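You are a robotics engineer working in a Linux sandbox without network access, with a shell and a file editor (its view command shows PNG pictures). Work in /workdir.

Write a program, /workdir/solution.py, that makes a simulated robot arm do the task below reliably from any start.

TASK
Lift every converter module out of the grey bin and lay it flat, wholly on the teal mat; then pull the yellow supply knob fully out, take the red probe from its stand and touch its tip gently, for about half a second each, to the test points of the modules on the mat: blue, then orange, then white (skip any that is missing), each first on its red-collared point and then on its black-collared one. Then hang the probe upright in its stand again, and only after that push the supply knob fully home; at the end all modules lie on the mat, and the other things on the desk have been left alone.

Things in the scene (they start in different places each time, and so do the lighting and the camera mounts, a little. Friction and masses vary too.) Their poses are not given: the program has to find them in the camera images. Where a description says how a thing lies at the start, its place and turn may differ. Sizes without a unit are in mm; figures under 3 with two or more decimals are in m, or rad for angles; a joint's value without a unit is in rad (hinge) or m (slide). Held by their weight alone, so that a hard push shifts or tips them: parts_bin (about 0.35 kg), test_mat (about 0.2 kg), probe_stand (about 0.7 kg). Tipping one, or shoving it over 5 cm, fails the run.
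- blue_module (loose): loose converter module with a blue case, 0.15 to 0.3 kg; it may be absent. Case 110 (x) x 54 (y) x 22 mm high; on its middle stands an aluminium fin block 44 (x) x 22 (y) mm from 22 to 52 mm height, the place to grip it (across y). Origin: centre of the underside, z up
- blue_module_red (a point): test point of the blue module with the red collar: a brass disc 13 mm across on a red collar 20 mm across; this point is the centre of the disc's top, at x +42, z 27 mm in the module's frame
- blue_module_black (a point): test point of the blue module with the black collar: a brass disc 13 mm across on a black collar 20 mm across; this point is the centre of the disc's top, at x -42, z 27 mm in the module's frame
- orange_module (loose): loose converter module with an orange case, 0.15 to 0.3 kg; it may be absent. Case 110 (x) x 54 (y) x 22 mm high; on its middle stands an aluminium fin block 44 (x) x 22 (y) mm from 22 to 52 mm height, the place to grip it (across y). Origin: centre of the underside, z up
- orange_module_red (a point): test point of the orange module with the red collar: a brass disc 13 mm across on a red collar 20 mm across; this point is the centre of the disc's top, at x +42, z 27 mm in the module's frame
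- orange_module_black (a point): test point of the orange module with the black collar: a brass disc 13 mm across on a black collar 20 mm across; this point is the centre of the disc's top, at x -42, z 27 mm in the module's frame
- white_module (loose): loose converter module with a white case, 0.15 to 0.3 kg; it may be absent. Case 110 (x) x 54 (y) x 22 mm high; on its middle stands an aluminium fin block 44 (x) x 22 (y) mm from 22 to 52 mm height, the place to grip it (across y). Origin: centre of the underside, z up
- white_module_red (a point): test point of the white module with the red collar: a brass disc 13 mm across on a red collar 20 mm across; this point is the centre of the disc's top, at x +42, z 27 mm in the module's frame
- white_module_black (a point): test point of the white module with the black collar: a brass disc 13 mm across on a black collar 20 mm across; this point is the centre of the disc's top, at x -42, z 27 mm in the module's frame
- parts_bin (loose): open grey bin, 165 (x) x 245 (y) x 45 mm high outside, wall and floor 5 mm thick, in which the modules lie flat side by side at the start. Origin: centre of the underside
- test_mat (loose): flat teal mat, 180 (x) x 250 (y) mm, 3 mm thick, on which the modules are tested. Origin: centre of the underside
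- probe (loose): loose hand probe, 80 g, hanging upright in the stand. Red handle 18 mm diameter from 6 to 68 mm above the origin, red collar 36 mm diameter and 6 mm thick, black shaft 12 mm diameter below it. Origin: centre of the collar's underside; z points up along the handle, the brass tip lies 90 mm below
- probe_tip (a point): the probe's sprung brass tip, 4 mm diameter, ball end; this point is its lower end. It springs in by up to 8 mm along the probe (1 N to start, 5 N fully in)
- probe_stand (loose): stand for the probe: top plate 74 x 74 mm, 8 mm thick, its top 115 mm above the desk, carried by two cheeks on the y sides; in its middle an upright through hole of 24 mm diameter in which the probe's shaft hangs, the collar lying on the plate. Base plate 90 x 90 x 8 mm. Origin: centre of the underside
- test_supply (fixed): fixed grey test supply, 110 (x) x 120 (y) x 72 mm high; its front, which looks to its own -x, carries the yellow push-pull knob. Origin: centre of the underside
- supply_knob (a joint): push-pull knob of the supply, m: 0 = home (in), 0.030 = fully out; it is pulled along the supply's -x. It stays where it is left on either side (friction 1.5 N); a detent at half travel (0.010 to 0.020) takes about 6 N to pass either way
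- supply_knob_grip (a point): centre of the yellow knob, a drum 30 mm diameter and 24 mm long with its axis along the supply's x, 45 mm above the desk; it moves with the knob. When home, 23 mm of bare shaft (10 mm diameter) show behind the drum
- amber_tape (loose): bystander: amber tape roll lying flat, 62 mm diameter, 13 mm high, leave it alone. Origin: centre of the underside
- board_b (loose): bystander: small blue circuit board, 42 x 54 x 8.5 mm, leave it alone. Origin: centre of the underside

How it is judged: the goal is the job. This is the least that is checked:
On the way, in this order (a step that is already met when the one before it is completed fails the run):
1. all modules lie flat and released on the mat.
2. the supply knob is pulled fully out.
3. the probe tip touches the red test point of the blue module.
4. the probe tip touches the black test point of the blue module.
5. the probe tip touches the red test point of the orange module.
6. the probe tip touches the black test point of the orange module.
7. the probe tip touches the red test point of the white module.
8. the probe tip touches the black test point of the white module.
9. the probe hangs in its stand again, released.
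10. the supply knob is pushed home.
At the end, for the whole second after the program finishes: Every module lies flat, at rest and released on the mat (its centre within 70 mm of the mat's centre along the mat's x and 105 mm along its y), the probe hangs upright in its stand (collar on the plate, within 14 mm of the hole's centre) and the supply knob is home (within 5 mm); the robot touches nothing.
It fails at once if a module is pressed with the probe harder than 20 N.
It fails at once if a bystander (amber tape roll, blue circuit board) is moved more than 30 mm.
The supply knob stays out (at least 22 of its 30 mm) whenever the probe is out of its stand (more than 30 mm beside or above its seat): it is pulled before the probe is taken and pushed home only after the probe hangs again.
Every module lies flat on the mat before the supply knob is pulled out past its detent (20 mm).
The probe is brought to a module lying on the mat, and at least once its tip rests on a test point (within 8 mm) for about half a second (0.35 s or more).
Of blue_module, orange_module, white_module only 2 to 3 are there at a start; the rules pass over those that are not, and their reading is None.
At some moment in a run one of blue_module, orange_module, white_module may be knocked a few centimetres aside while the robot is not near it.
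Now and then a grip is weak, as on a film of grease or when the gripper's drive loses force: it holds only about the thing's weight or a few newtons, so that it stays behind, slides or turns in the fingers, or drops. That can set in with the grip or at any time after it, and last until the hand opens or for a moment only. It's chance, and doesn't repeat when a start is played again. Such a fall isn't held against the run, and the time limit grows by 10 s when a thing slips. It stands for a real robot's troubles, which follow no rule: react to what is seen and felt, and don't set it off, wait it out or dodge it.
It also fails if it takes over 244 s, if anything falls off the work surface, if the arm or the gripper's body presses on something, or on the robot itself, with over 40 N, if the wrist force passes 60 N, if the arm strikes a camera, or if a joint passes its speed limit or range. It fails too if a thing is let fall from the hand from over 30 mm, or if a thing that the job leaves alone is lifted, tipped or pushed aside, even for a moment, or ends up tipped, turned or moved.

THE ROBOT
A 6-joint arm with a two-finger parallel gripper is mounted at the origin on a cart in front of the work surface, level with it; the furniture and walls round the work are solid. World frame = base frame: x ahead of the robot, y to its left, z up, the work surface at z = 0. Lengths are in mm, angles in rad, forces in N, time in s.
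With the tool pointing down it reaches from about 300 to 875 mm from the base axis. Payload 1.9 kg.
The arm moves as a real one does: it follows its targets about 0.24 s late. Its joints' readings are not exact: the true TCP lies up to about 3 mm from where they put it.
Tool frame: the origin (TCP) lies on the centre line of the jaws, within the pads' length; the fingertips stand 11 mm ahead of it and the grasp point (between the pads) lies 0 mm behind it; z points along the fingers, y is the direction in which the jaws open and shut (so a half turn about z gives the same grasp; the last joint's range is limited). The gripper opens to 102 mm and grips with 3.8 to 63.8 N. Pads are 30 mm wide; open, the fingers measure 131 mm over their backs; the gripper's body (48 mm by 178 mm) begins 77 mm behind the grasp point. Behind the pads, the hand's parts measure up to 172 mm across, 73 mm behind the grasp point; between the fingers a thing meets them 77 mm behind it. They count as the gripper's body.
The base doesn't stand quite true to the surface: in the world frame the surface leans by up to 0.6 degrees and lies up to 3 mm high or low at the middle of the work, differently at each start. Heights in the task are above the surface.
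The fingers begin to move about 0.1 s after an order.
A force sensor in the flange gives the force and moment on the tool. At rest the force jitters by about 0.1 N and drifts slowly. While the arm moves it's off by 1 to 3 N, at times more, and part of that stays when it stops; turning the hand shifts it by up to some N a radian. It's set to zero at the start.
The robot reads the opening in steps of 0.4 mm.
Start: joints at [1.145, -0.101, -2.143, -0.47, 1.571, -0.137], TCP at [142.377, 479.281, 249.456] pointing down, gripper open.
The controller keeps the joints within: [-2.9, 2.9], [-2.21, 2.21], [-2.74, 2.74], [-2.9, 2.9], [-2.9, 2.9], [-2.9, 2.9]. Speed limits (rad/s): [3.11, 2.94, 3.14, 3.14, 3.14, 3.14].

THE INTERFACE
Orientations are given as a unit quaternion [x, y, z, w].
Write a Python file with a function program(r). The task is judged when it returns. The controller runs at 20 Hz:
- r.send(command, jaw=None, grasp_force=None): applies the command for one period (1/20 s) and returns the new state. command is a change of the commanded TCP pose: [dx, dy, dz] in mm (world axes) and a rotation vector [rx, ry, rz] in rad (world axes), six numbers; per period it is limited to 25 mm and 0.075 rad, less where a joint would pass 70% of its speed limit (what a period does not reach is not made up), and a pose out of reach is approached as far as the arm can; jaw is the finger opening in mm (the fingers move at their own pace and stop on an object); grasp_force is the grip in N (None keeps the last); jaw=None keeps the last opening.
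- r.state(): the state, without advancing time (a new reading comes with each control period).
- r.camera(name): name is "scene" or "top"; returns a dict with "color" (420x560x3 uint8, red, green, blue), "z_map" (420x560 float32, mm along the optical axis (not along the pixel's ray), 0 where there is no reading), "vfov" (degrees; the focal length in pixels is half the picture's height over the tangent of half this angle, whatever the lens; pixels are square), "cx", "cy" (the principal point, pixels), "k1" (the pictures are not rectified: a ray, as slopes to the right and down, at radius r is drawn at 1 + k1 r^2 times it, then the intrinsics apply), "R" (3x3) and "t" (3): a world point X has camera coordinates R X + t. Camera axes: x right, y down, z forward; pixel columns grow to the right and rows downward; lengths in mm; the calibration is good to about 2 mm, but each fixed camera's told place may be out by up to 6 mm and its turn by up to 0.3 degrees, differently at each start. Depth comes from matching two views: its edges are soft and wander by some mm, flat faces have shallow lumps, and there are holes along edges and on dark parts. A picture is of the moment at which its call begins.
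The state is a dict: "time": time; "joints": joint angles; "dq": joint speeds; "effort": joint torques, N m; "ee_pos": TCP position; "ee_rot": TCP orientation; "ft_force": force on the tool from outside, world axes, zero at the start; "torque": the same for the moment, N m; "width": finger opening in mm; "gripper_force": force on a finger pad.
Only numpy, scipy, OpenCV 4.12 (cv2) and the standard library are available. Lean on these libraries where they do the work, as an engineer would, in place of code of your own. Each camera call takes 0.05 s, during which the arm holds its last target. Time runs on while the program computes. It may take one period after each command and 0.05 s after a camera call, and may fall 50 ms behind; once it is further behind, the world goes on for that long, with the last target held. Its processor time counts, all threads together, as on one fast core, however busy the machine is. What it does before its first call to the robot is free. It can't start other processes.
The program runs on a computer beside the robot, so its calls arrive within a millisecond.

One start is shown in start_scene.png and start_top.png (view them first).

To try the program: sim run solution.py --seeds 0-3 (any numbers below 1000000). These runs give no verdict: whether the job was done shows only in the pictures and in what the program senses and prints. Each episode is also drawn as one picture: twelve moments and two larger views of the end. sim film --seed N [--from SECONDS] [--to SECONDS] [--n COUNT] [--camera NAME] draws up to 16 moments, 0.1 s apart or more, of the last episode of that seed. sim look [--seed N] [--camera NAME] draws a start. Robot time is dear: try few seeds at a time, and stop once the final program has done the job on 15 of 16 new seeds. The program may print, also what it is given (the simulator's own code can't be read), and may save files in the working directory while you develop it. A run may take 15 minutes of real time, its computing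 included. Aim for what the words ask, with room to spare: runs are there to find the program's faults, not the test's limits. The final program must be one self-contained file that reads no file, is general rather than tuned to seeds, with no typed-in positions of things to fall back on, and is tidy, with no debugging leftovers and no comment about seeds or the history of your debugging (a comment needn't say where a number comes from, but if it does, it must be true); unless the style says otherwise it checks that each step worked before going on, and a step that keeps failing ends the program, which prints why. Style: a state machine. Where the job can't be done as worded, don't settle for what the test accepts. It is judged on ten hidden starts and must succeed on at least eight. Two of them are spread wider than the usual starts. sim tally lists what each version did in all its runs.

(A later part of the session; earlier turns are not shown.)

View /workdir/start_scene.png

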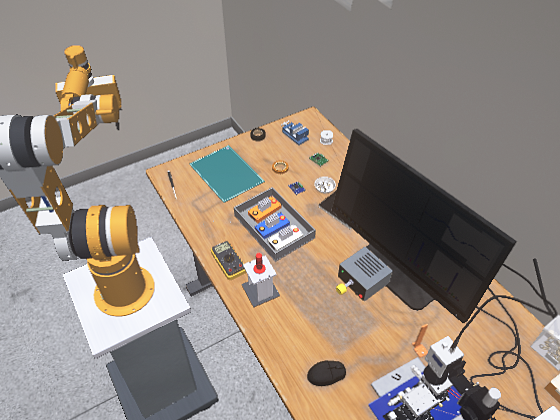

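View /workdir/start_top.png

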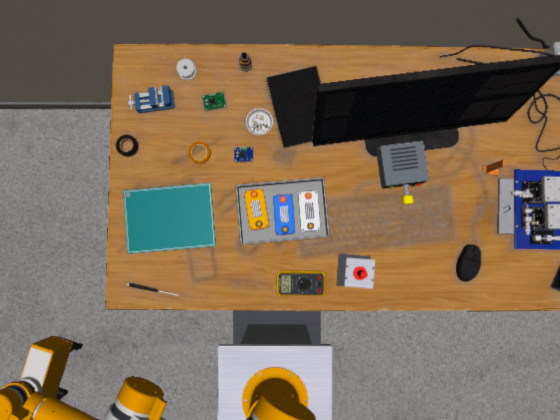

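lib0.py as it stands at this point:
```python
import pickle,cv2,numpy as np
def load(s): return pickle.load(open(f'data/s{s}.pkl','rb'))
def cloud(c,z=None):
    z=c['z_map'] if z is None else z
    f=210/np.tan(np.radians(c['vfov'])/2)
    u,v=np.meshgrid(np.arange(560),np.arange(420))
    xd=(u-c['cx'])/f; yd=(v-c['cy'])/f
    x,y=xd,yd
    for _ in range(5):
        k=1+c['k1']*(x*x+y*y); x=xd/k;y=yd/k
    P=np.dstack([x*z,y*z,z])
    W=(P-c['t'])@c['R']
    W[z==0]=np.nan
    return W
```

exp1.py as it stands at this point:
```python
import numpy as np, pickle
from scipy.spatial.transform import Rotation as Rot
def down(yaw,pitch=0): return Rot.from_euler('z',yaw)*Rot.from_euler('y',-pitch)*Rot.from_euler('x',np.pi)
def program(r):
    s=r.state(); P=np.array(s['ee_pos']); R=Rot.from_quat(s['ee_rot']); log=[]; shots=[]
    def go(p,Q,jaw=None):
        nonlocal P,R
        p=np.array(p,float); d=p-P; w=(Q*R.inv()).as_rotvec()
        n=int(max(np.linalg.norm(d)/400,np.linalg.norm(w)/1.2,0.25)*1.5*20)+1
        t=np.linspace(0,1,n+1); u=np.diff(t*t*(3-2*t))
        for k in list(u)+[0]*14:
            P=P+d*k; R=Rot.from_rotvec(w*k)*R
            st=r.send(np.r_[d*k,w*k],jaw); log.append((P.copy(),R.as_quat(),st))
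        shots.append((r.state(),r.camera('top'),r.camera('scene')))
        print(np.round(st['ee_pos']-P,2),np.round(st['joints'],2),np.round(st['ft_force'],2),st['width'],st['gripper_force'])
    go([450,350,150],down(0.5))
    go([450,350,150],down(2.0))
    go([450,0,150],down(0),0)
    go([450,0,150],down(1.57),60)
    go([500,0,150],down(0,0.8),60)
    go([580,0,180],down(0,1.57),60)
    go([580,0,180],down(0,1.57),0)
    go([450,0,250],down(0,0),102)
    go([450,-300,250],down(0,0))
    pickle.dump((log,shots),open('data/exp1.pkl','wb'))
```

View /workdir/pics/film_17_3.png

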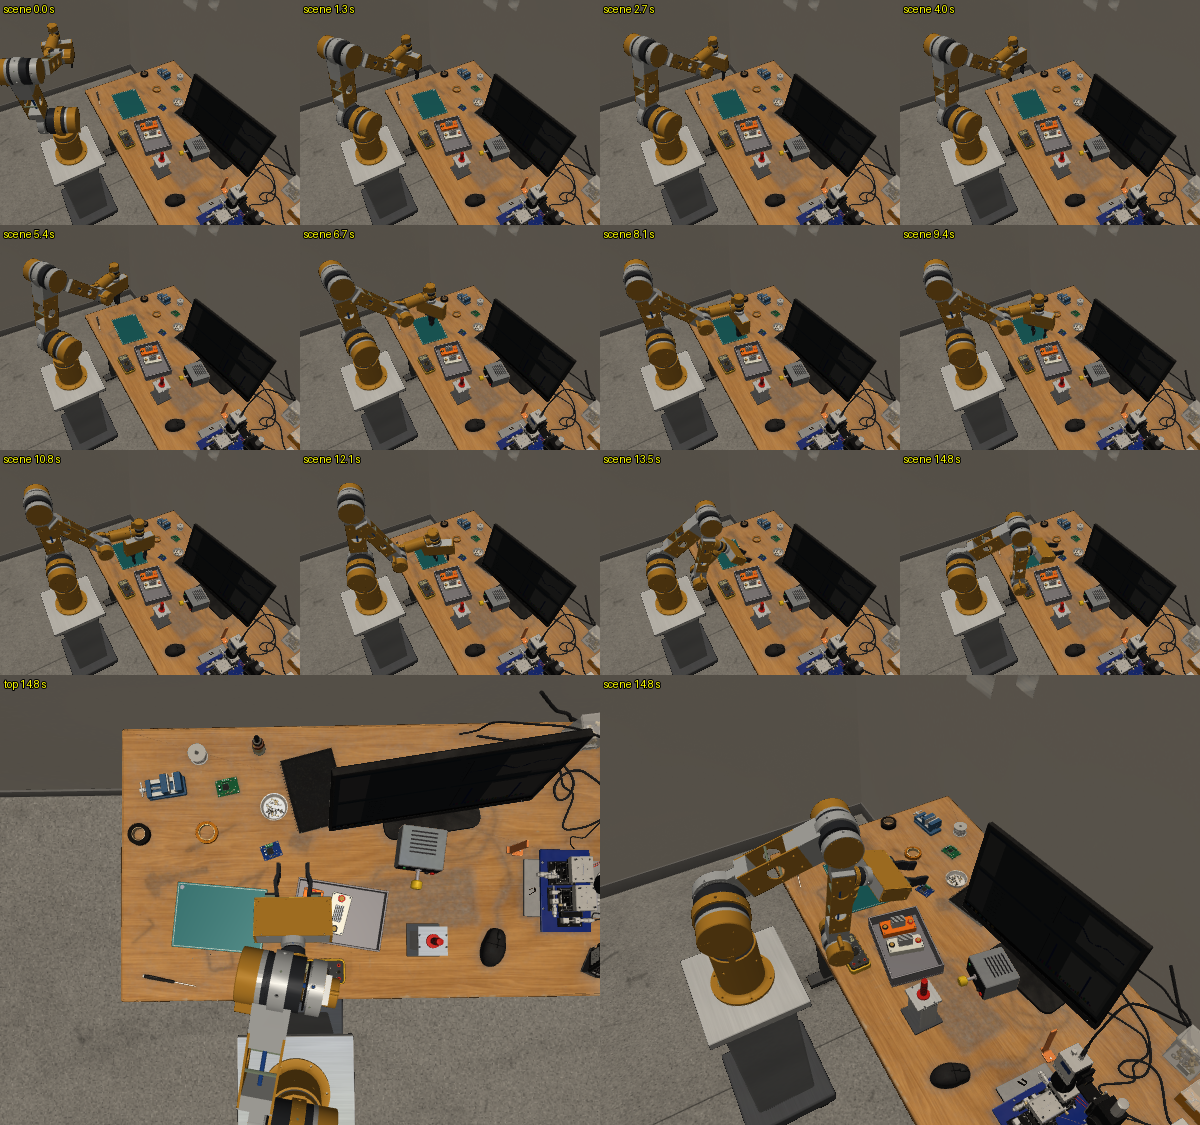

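```bash
cd /workdir; python3 - <<'E'
t=open('exp1.py').read()
a=t.index("    go([450,350,150],down(0.5))"); b=t.index("    pickle.dump")
t=t[:a]+'''    go([450,400,100],down(0.7))
    go([450,400,100],down(2.27))
    go([500,0,150],down(0),0)
    go([500,0,150],down(1.57),60)
    go([500,0,150],down(0,0.5),60)
    go([500,0,180],down(1.57,0.8),0)
    go([500,100,200],down(1.57,1.4),60)
    go([450,0,250],down(0,0),102)
    go([450,-300,250],down(0,0))
'''+t[b:]
open('exp1.py','w').write(t)
E
sim run exp1.py --seeds 3; python3 - <<'E'
import pickle,cv2,numpy as np
log,shots=pickle.load(open('data/exp1.pkl','rb'))
for j,n in((1,'a'),(2,'b')):
    ims=[s[j]['color'][...,::-1] for s in shots]
    cv2.imwrite(n+'.png',np.vstack([np.hstack(ims[i*3:i*3+3]) for i in range(3)]))
E
```

View /workdir/a.png

View /workdir/b.png

```text
seed 3: ran (25.15 s)
  peaks (forces smoothed over 0.04 s; joint_speed as a share of its limit): {'wrist_N': 1.01, 'joint_speed': 0.57}
  printed:
    [-0.2   0.74  1.14] [ 0.61  0.46 -1.99 -0.88  1.57 -0.09] [ 0.36 -1.31 -1.16] 102.029 0.0
    [0.22 0.42 0.71] [ 0.61  0.46 -1.99 -0.88  1.57 -1.66] [-2.05  0.4  -0.36] 102.029 0.0
    [0.22 0.64 0.85] [-0.14  0.11 -2.28 -0.82  1.57 -0.14] [-0.19 -1.97 -1.28] 0.397 0.0
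    [0.23 0.4  0.8 ] [-0.14  0.11 -2.28 -0.82  1.57 -1.71] [-0.39 -0.14 -1.03] 59.947 0.0
    [0.31 0.36 0.96] [-0.17  0.45 -2.57 -1.95  1.65 -0.15] [-0.33 -1.28 -0.17] 59.947 0.0
    [0.14 0.41 0.69] [-0.45  0.12 -2.1  -0.22  2.28 -2.17] [-1.31 -0.33 -0.37] 0.397 0.0
    [0.2  0.19 0.92] [-0.38  0.34 -1.8   0.57  2.73 -2.74] [ 0.38 -1.97  0.06] 59.947 0.0
    [0.17 0.39 0.72] [-0.15 -0.26 -2.27 -0.44  1.57 -0.15] [ 0.51 -1.87 -0.74] 102.029 0.0
    [0.4  1.1  0.93] [-0.71  0.01 -2.03 -0.47  1.57 -0.71] [ 0.03 -1.03 -0.78] 102.029 0.0
seed 3 drawn, picture: /workdir/pics/film_18_3.png
1 run
```

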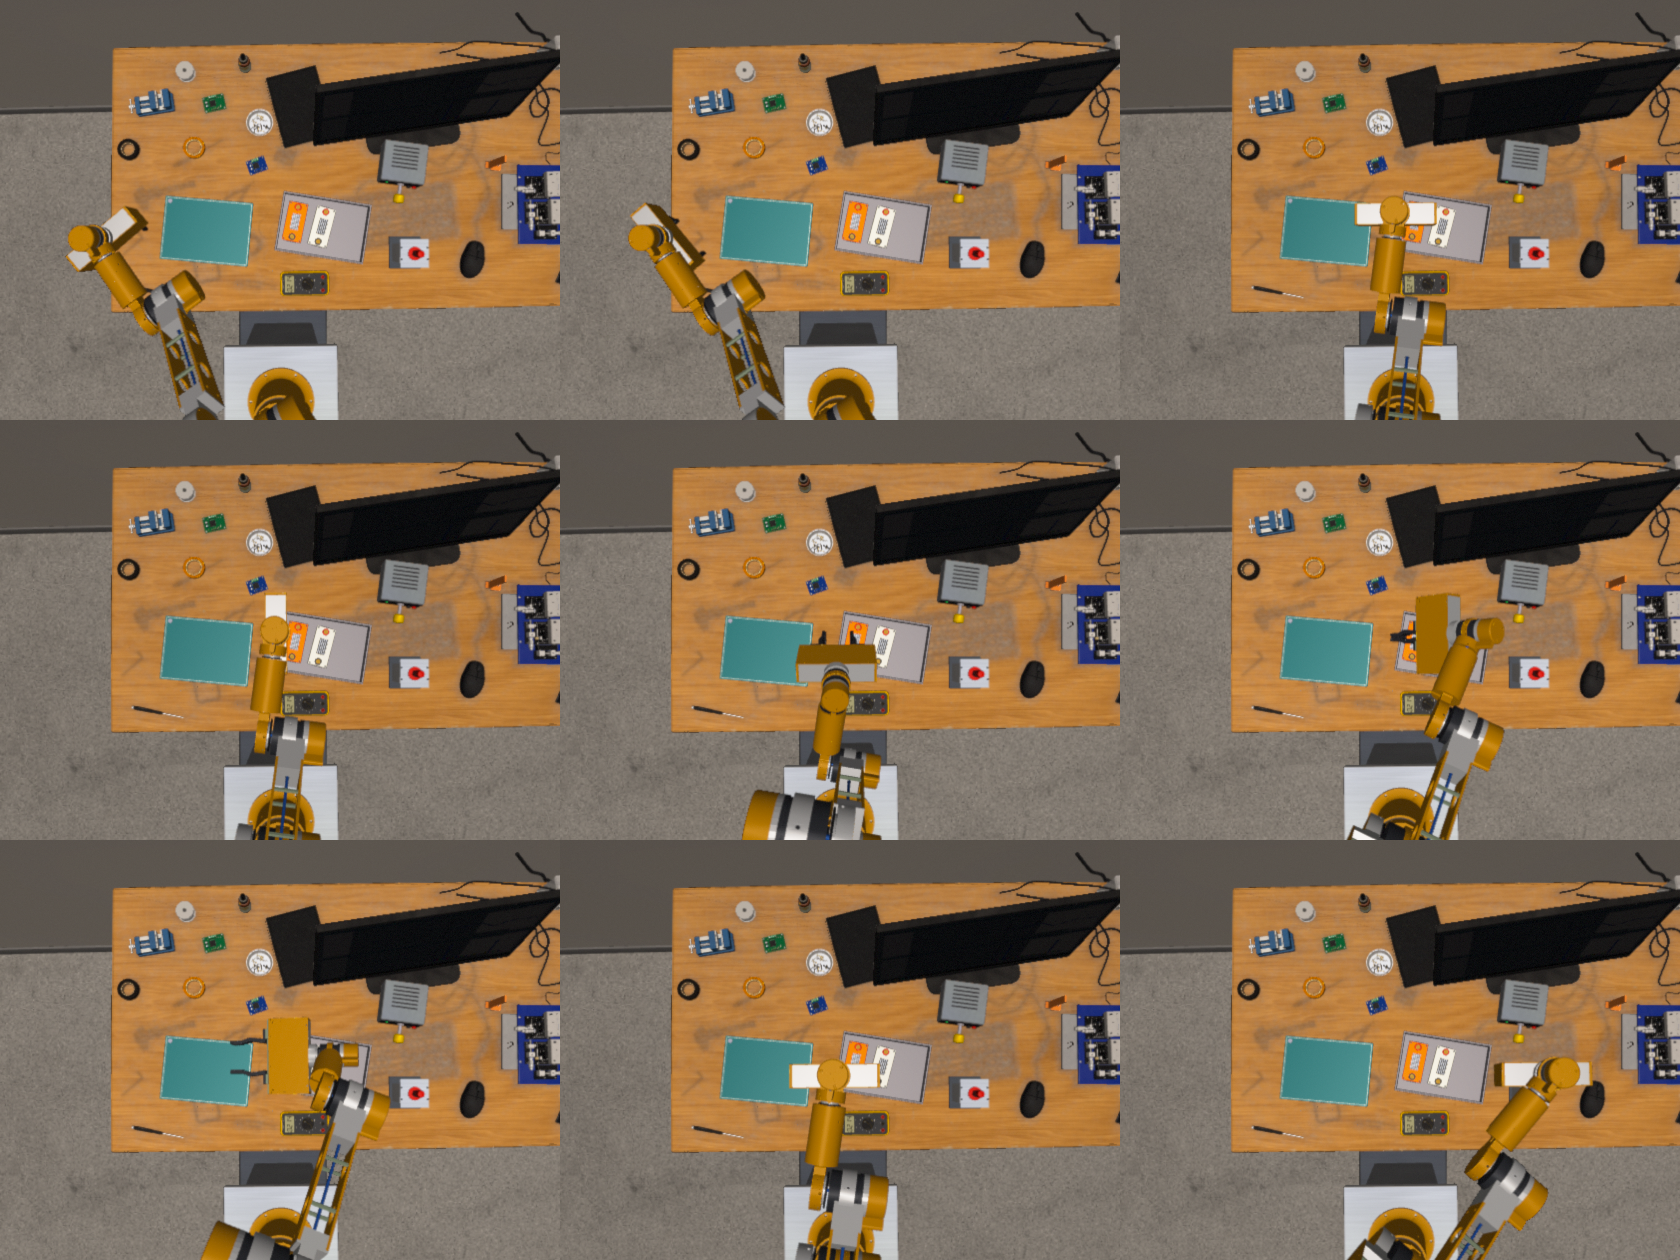

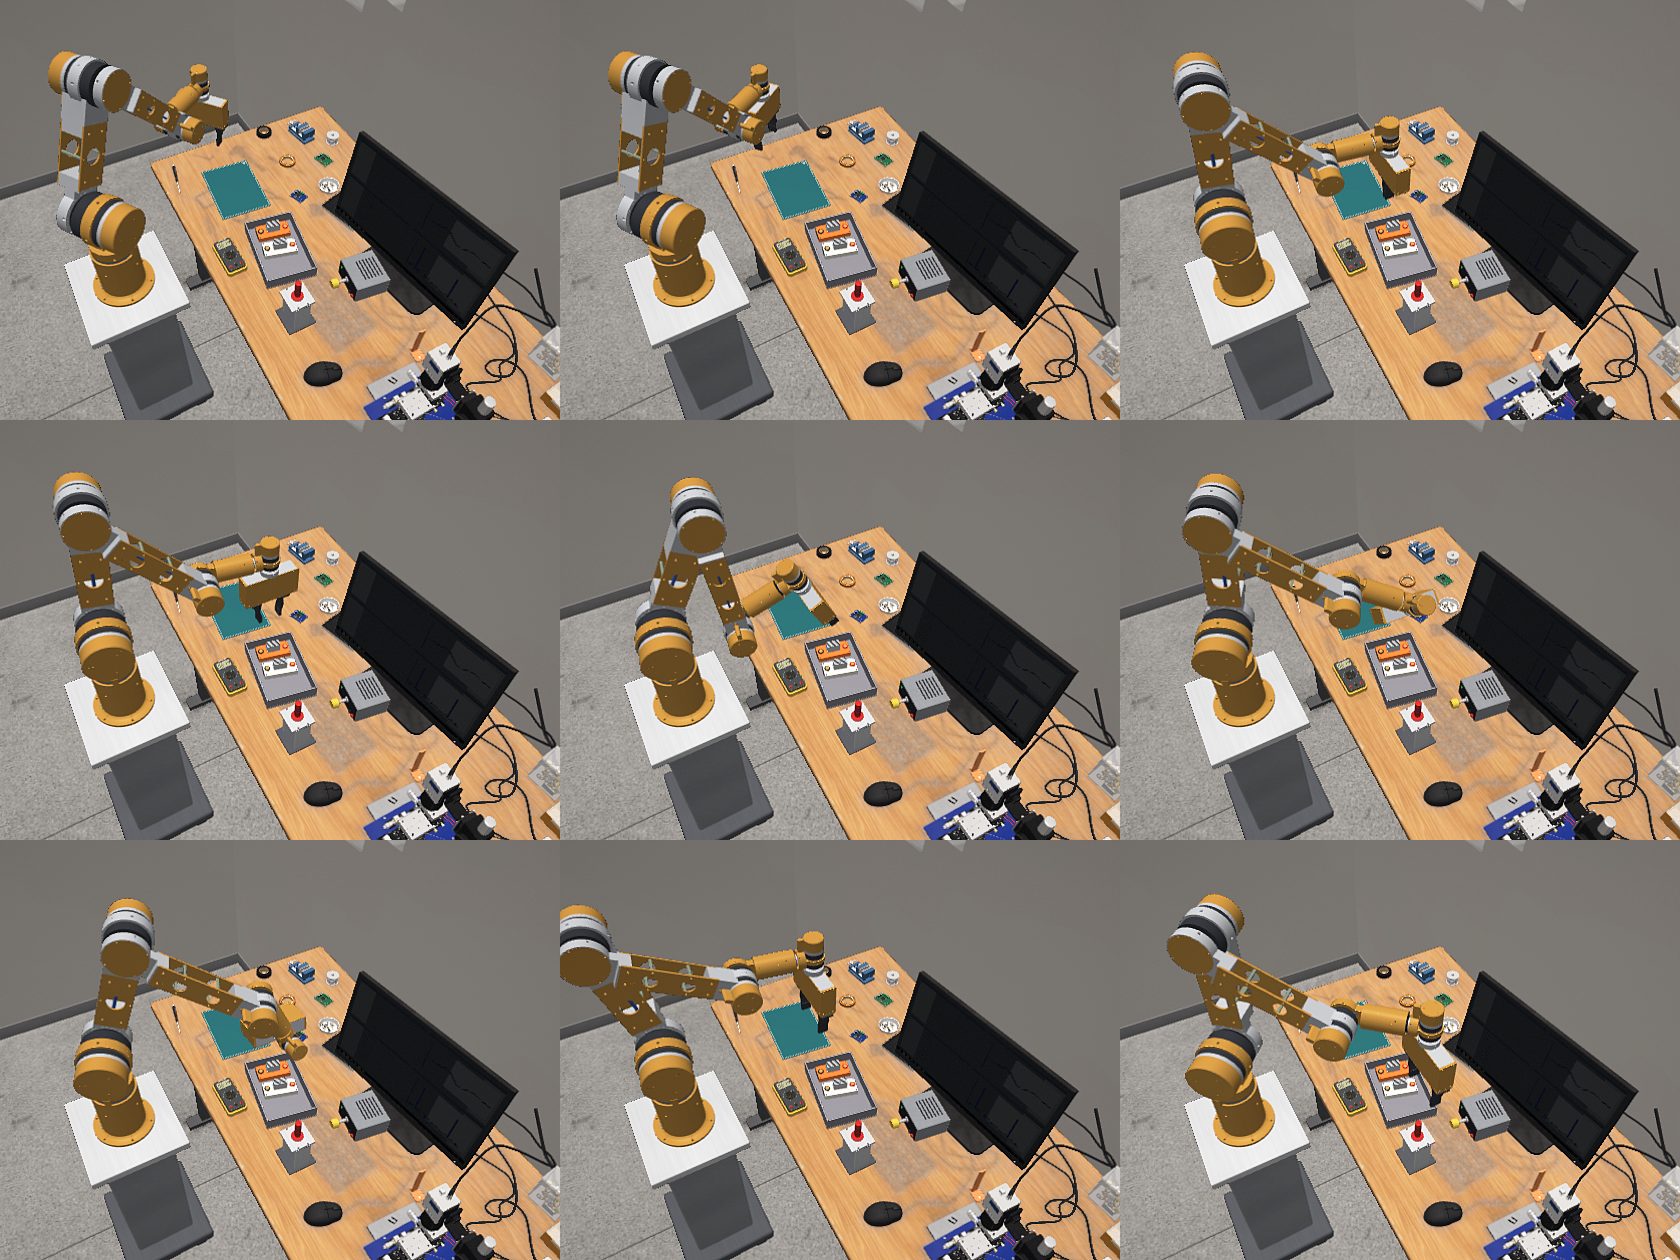

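```bash
cd /workdir; cat > fitk.py <<'E'
from lib0 import *
from scipy.spatial.transform import Rotation as Rot
from scipy.optimize import least_squares
log,shots=pickle.load(open('data/exp1.pkl','rb'))
Q=np.array([l[2]['joints'] for l in log]); P=np.array([l[2]['ee_pos'] for l in log]); R=Rot.from_quat([l[2]['ee_rot'] for l in log]).as_matrix()
def fk(q,p):
    d1,a2,a3,d4,d5,d6,a1=p
    er=np.array([np.cos(q[0]),np.sin(q[0]),0]); et=np.array([-np.sin(q[0]),np.cos(q[0]),0]); ez=np.array([0,0,1.])
    dirn=lambda a: er*np.sin(a)+ez*np.cos(a)
    a=q[1]; b=a-q[2]; c=b+q[3]
    w=ez*d1+er*a1+a2*dirn(a)+a3*dirn(b)+d4*et+d5*dirn(c)
    z=np.sin(q[4])*dirn(c+np.pi/2)-np.cos(q[4])*et
    return w+d6*z,z
s=least_squares(lambda p:np.concatenate([fk(q,p)[0]-x for q,x in zip(Q[::5],P[::5])]),[200,400,400,68,150,200,0])
print(s.x,np.abs(s.fun).max(), max(np.abs(fk(q,s.x)[1]-r[:,2]).max() for q,r in zip(Q,R)))
C=np.array([l[0] for l in log])
for i in range(0,50,2): print(i,np.round(C[i]-P[i],2),np.round(log[i][2]['ft_force'],2),np.round(log[i][2]['torque'],3))
ims=[]
for i in (0,2,3,7,8,6):
    st,c,_=shots[i]; W=cloud(c); Rm=Rot.from_quat(st['ee_rot']).as_matrix()
    T=(W-st['ee_pos'])@Rm
    col=c['color'].astype(float)
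    m=(col.min(2)>170)&(np.abs(T[...,0])<50)&(np.abs(T[...,1])<110)&(T[...,2]<-80)
    m=cv2.erode(m.astype('u1'),np.ones((3,3)))>0
    if m.any(): print(i,np.median(T[m],0),T[m].min(0),T[m].max(0),col[m].mean(0))
    X=c['R']@(st['ee_pos']-Rm[:,2]*(130 if i!=6 else 60))+c['t']; u=int(X[0]/X[2]*503+c['cx']); v=int(X[1]/X[2]*503+c['cy'])
    ims.append(cv2.resize(c['color'][v-55:v+55,u-55:u+55,::-1],None,fx=5,fy=5,interpolation=cv2.INTER_CUBIC))
cv2.imwrite('a.png',np.vstack([np.hstack(ims[:3]),np.hstack(ims[3:])]))
E
python3 fitk.py
```

View /workdir/a.png

```text
[2.87030000e+02 3.56080000e+02 3.59130000e+02 6.83000000e+01
 2.11220000e+02 2.29000000e+02 2.22076469e-15] 3.979039320256561e-13 5.551115123125783e-16
0 [ 1.21 -0.3  -0.6 ] [ 0.04 -0.1   0.27] [ 0.001  0.008 -0.002]
2 [10.4  -2.68 -5.1 ] [-0.46 -0.09 -0.03] [ 0.006  0.025 -0.01 ]
4 [ 24.55  -7.03 -13.06] [-1.69  0.58 -0.27] [0.016 0.054 0.011]
6 [ 39.31 -11.15 -20.5 ] [-1.15 -0.26 -1.56] [-0.021  0.076 -0.002]
8 [ 52.31 -14.67 -26.59] [-1.67 -0.33 -0.38] [0.001 0.066 0.012]
10 [ 62.83 -17.78 -31.8 ] [-0.4  -0.15  0.53] [-0.018  0.038  0.001]
12 [ 70.43 -20.22 -35.69] [-0.21 -0.35 -0.06] [-0.005  0.043 -0.008]
14 [ 74.88 -21.54 -37.65] [-0.48 -0.08 -0.35] [ 0.008  0.016 -0.007]
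16 [ 76.25 -21.42 -37.42] [-0.3   1.81 -1.8 ] [-0.023  0.012 -0.013]
18 [ 73.79 -20.8  -36.24] [ 0.34 -0.23 -1.08] [-0.013 -0.001 -0.002]
20 [ 67.89 -18.99 -33.17] [ 0.06  0.18 -2.52] [-0.009 -0.009 -0.014]
22 [ 58.62 -16.01 -28.19] [-0.16 -0.77 -1.16] [-0.019 -0.037 -0.013]
24 [ 45.83 -11.96 -21.39] [-0.23 -1.32 -0.79] [-0.022 -0.032 -0.022]
26 [ 29.62  -6.94 -12.73] [ 0.44 -1.69  0.23] [-0.036 -0.064 -0.01 ]
28 [15.11 -2.41 -5.01] [ 1.51 -1.43 -0.9 ] [-0.031 -0.054 -0.005]
30 [ 7.18 -0.57 -1.79] [ 0.61 -1.77 -1.3 ] [-0.04  -0.028 -0.001]
32 [ 3.38 -0.82 -1.91] [-0.45 -0.68 -0.95] [-0.021 -0.006 -0.001]
34 [ 1.7  -1.18 -2.18] [-0.04 -1.48 -0.06] [-0.027 -0.006 -0.005]
36 [ 0.91 -1.2  -1.95] [ 0.11 -1.6  -0.58] [-0.022  0.002 -0.015]
38 [ 0.49 -0.96 -1.46] [ 0.25 -1.75 -0.72] [-0.031 -0.005 -0.003]
40 [ 0.2  -0.74 -1.14] [ 0.36 -1.31 -1.16] [-0.022 -0.004 -0.026]
42 [-0.11 -0.52 -0.9 ] [-0.14 -1.04 -1.38] [-0.028 -0.001 -0.004]
44 [-0.17 -0.47 -0.86] [ 0.08 -0.92 -1.08] [-0.008  0.006 -0.01 ]
46 [-0.2  -0.44 -0.81] [ 0.19 -1.27 -1.43] [-0.027  0.009 -0.009]
48 [-0.17 -0.45 -0.77] [-0.25 -1.13 -0.24] [-0.019 -0.005 -0.008]
0 [  -4.48723039   50.5593758  -182.9992505 ] [ -20.60112521  -73.18086565 -189.20934517] [  14.9168463    84.37013798 -175.08757693] [205.80769231 200.57692308 196.23303167]
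2 [   0.33360313   39.84443188 -183.66900306] [ -18.55547975  -75.44857508 -202.2339409 ] [  20.69253654   85.8300498  -168.39950682] [239.2421466  235.32591623 231.81544503]
3 [  -5.38327571   62.19587912 -183.43830708] [ -24.60159411   33.90297264 -211.96800569] [  10.4472092    82.41101582 -173.7603516 ] [233.84926471 229.73161765 226.19117647]
7 [   1.42393195   39.22596242 -184.21384601] [ -17.8268793   -76.13775567 -195.83085836] [  21.33999226   85.73671937 -174.93509088] [242.35730858 238.82830626 235.53712297]
8 [   2.6176116  -43.7879437 -185.5851882] [ -16.87895395  -75.60679627 -197.27440452] [  20.47136397   86.63925932 -172.0396694 ] [223.19366197 218.81161972 215.17253521]
6 [ 3.00378763e+01 -1.20192050e-01 -1.93627382e+02] [  24.85493006  -11.28886503 -201.11625993] [  34.26171531   11.7949692  -190.83774818] [201.96551724 197.03448276 192.79310345]
```

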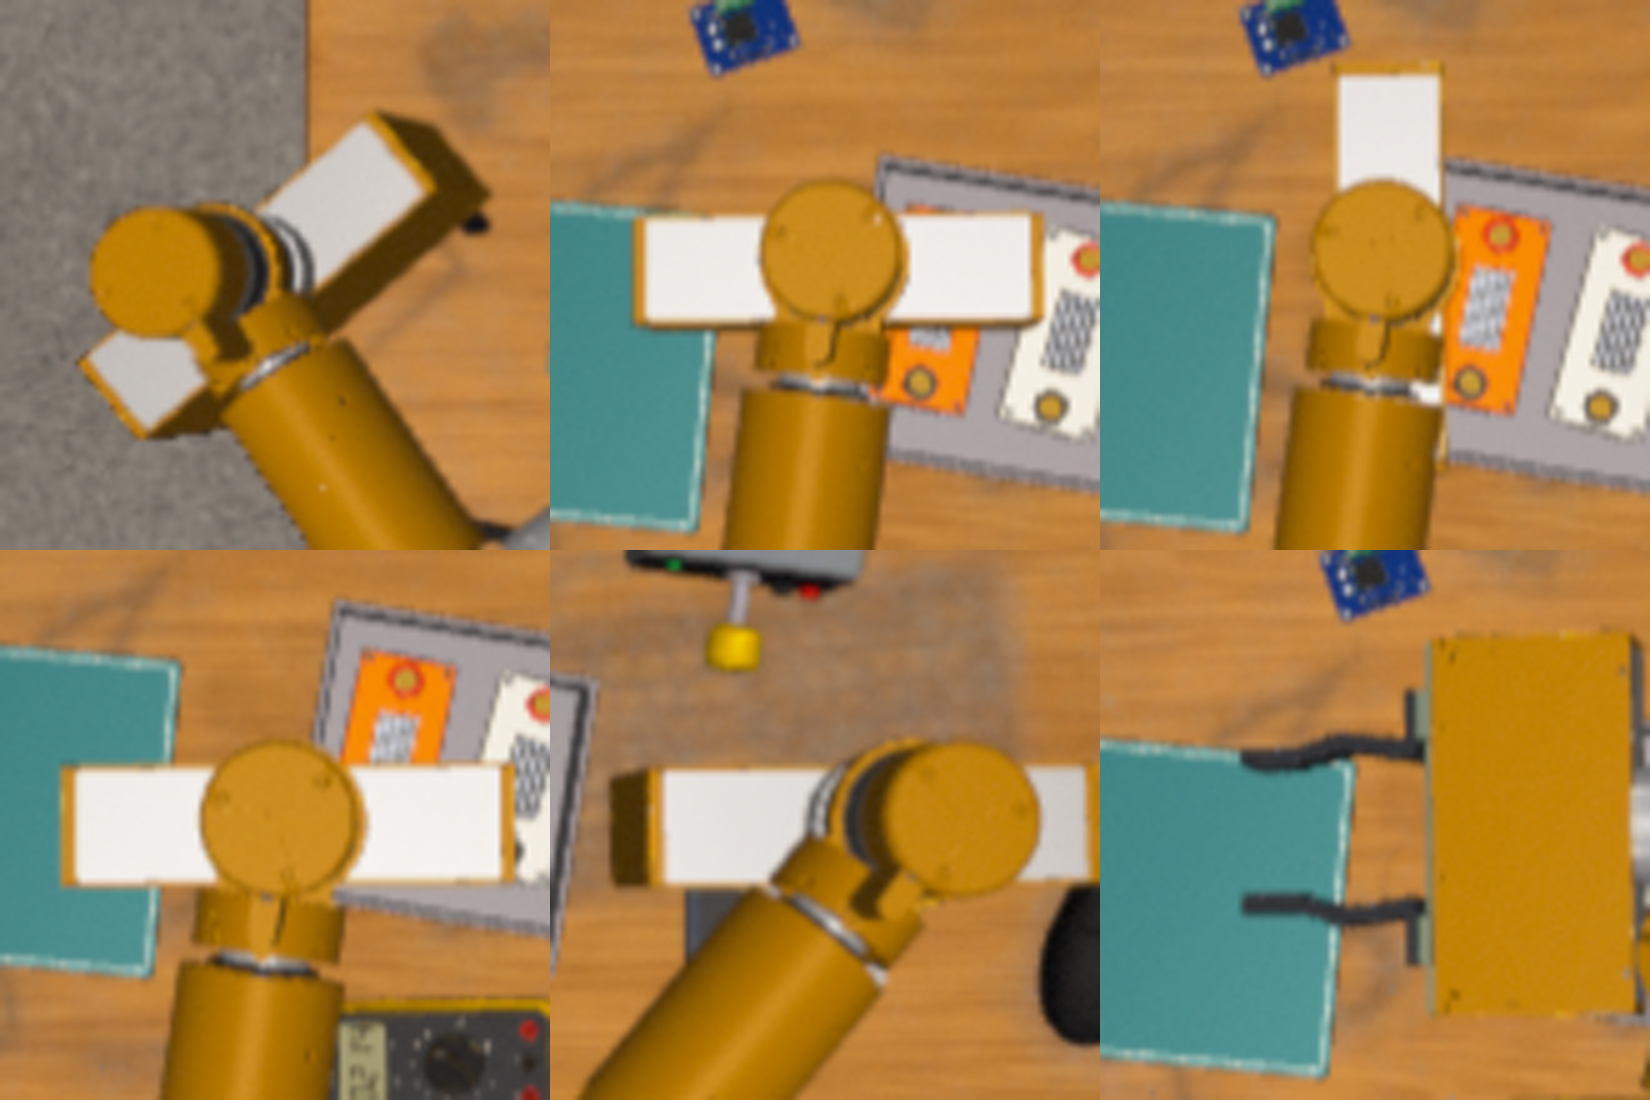

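```bash
cd /workdir; cat > geo.py <<'E'
from lib0 import *
from scipy import ndimage as ni
ims=[];res=[]
for s in range(16):
    d=load(s); c=d['top'][0]
    zs=np.array([k['z_map'] for k in d['top']]); n=(zs>0).sum(0); z=np.where(n>=2,zs.sum(0)/np.maximum(n,1),0)
    col=np.mean([k['color'] for k in d['top']],0)
    W=cloud(c,z); m=(np.abs(W[...,2])<25)&(W[...,0]>230)&(W[...,0]<800)&(np.abs(W[...,1])<600)
    A=np.c_[W[m][:,:2]-[500,0],np.ones(m.sum())]; b=W[m][:,2]; k=np.ones(len(b),bool)
    for t in(10,6,4,4): p=np.linalg.lstsq(A[k],b[k],rcond=None)[0]; k=np.abs(A@p-b)<t
    H=W[...,2]-((W[...,:2]-[500,0])@p[:2]+p[2])
    R,G,B=col.transpose(2,0,1)
    def big(m):
        l,n=ni.label(m); return l==np.argmax(np.bincount(l[l>0]))
    kn=big((G>.78*R)&(B<.35*G)&(G>100)&(H>35)&(H<70))
    su=big(ni.binary_opening((H>62)&(H<82),iterations=3)&(W[...,1]>-600))
    st=big(ni.binary_opening((H>105)&(H<190)&(W[...,0]<600)&(W[...,0]>200)&(W[...,1]<0)&(W[...,1]>-600),iterations=2))
    rs=cv2.minAreaRect(W[su][:,:2].astype('f4')); rt=cv2.minAreaRect(W[st&(H<125)][:,:2].astype('f4'))
    K=W[kn].mean(0)[:2]; ax=K-rs[0]; L=np.linalg.norm(ax); ax/=L
    box=cv2.boxPoints(rt)-K; loc=np.c_[box@ax,box@[-ax[1],ax[0]]]
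    mon=(H>100)&(W[...,0]>600)&(W[...,1]>-550)
    print(s,np.round(p*[57,57,1],2),'knob',K.round(),'L %.0f ang %.1f %.1f'%(L,np.degrees(np.arctan2(-ax[1],-ax[0])),(rs[2]+45)%90-45),'Hsup %.1f Hst %.1f'%(np.median(H[su]),np.median(H[st])),'stand',np.round(rt[0]),'rel',loc.mean(0).round(),loc[:,0].min().round(),'mon',np.nanpercentile(W[mon][:,0],1).round(),np.nanmax(H[mon]).round(),col[kn].mean(0).round())
    h=cv2.applyColorMap(np.clip(ni.gaussian_filter(np.nan_to_num(H),2)*16+128,0,255).astype('u1'),cv2.COLORMAP_TURBO)
    res.append(h[40:320,100:520])
cv2.imwrite('a.png',np.vstack([np.hstack(res[i*4:i*4+4]) for i in range(4)]))
E
python3 geo.py
```

View /workdir/a.png

```text
0 [0.03 0.32 5.58] knob [ 559. -332.] L 94 ang -4.4 -5.5 Hsup 70.6 Hst 114.9 stand [ 501. -407.] rel [53. 79.] 8.0 mon 723.0 383.0 [210. 173.   2.]
1 [-0.54  0.25 -1.76] knob [ 551. -345.] L 96 ang 3.5 1.3 Hsup 71.6 Hst 115.8 stand [ 471. -299.] rel [ 77. -51.] 44.0 mon 718.0 384.0 [213. 179.   2.]
2 [0.26 0.54 2.47] knob [ 584. -350.] L 97 ang 4.7 2.6 Hsup 71.3 Hst 115.9 stand [ 335. -379.] rel [251.   9.] 211.0 mon 723.0 384.0 [218. 185.   1.]
3 [ 0.42 -0.03  3.04] knob [ 557. -336.] L 92 ang -7.7 -10.0 Hsup 71.1 Hst 115.4 stand [ 406. -355.] rel [147.  39.] 109.0 mon 719.0 383.0 [222. 179.   3.]
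4 [-0.3  -0.01 -5.63] knob [ 565. -313.] L 100 ang -7.8 -7.6 Hsup 71.5 Hst 115.4 stand [ 382. -216.] rel [195. -72.] 158.0 mon 718.0 384.0 [209. 183.   1.]
5 [-0.01  0.55 -0.63] knob [ 565. -350.] L 98 ang -4.8 -6.9 Hsup 71.2 Hst 114.6 stand [ 449. -285.] rel [120. -55.] 80.0 mon 719.0 384.0 [210. 189.   1.]
6 [-0.24 -0.03  4.11] knob [ 564. -335.] L 94 ang 2.8 2.7 Hsup 71.4 Hst 115.5 stand [ 473. -287.] rel [ 89. -52.] 50.0 mon 720.0 382.0 [202. 170.   3.]
7 [0.48 0.46 0.98] knob [ 562. -397.] L 94 ang 8.7 8.0 Hsup 70.4 Hst 115.6 stand [ 351. -243.] rel [ 185. -184.] 147.0 mon 717.0 383.0 [219. 199.   3.]
8 [-0.18 -0.13  3.47] knob [ 557. -362.] L 95 ang -1.9 -4.8 Hsup 70.4 Hst 115.3 stand [ 360. -402.] rel [195.  46.] 162.0 mon 720.0 383.0 [228. 204.   0.]
9 [-0.21 -0.21  2.11] knob [ 576. -315.] L 92 ang -11.8 -13.1 Hsup 70.7 Hst 116.0 stand [ 473. -387.] rel [86. 92.] 43.0 mon 726.0 384.0 [218. 185.   1.]
10 [-0.42  0.52  3.58] knob [ 562. -319.] L 93 ang -6.9 -7.4 Hsup 70.6 Hst 115.5 stand [ 410. -346.] rel [148.  45.] 111.0 mon 719.0 384.0 [231. 200.   1.]
11 [ 0.1  -0.23  0.95] knob [ 553. -376.] L 95 ang -1.2 -3.4 Hsup 70.9 Hst 115.2 stand [ 310. -398.] rel [243.  27.] 205.0 mon 712.0 383.0 [215. 187.   1.]
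12 [ 0.47 -0.09  2.77] knob [ 577. -380.] L 92 ang 8.1 7.6 Hsup 71.3 Hst 114.3 stand [ 359. -271.] rel [ 200. -139.] 163.0 mon 718.0 383.0 [203. 179.   1.]
13 [0.04 0.25 3.18] knob [ 585. -328.] L 96 ang -12.6 -12.4 Hsup 71.2 Hst 114.6 stand [ 482. -363.] rel [93. 57.] 50.0 mon 727.0 383.0 [222. 189.   2.]
14 [ 0.26 -0.24 -0.1 ] knob [ 579. -327.] L 98 ang -3.4 -2.3 Hsup 71.3 Hst 116.1 stand [ 500. -395.] rel [75. 73.] 33.0 mon 720.0 384.0 [239. 196.   0.]
15 [0.01 0.6  6.29] knob [ 575. -370.] L 92 ang -3.0 -4.8 Hsup 70.3 Hst 115.4 stand [ 365. -359.] rel [211.  -0.] 177.0 mon 719.0 381.0 [218. 204.   4.]
```

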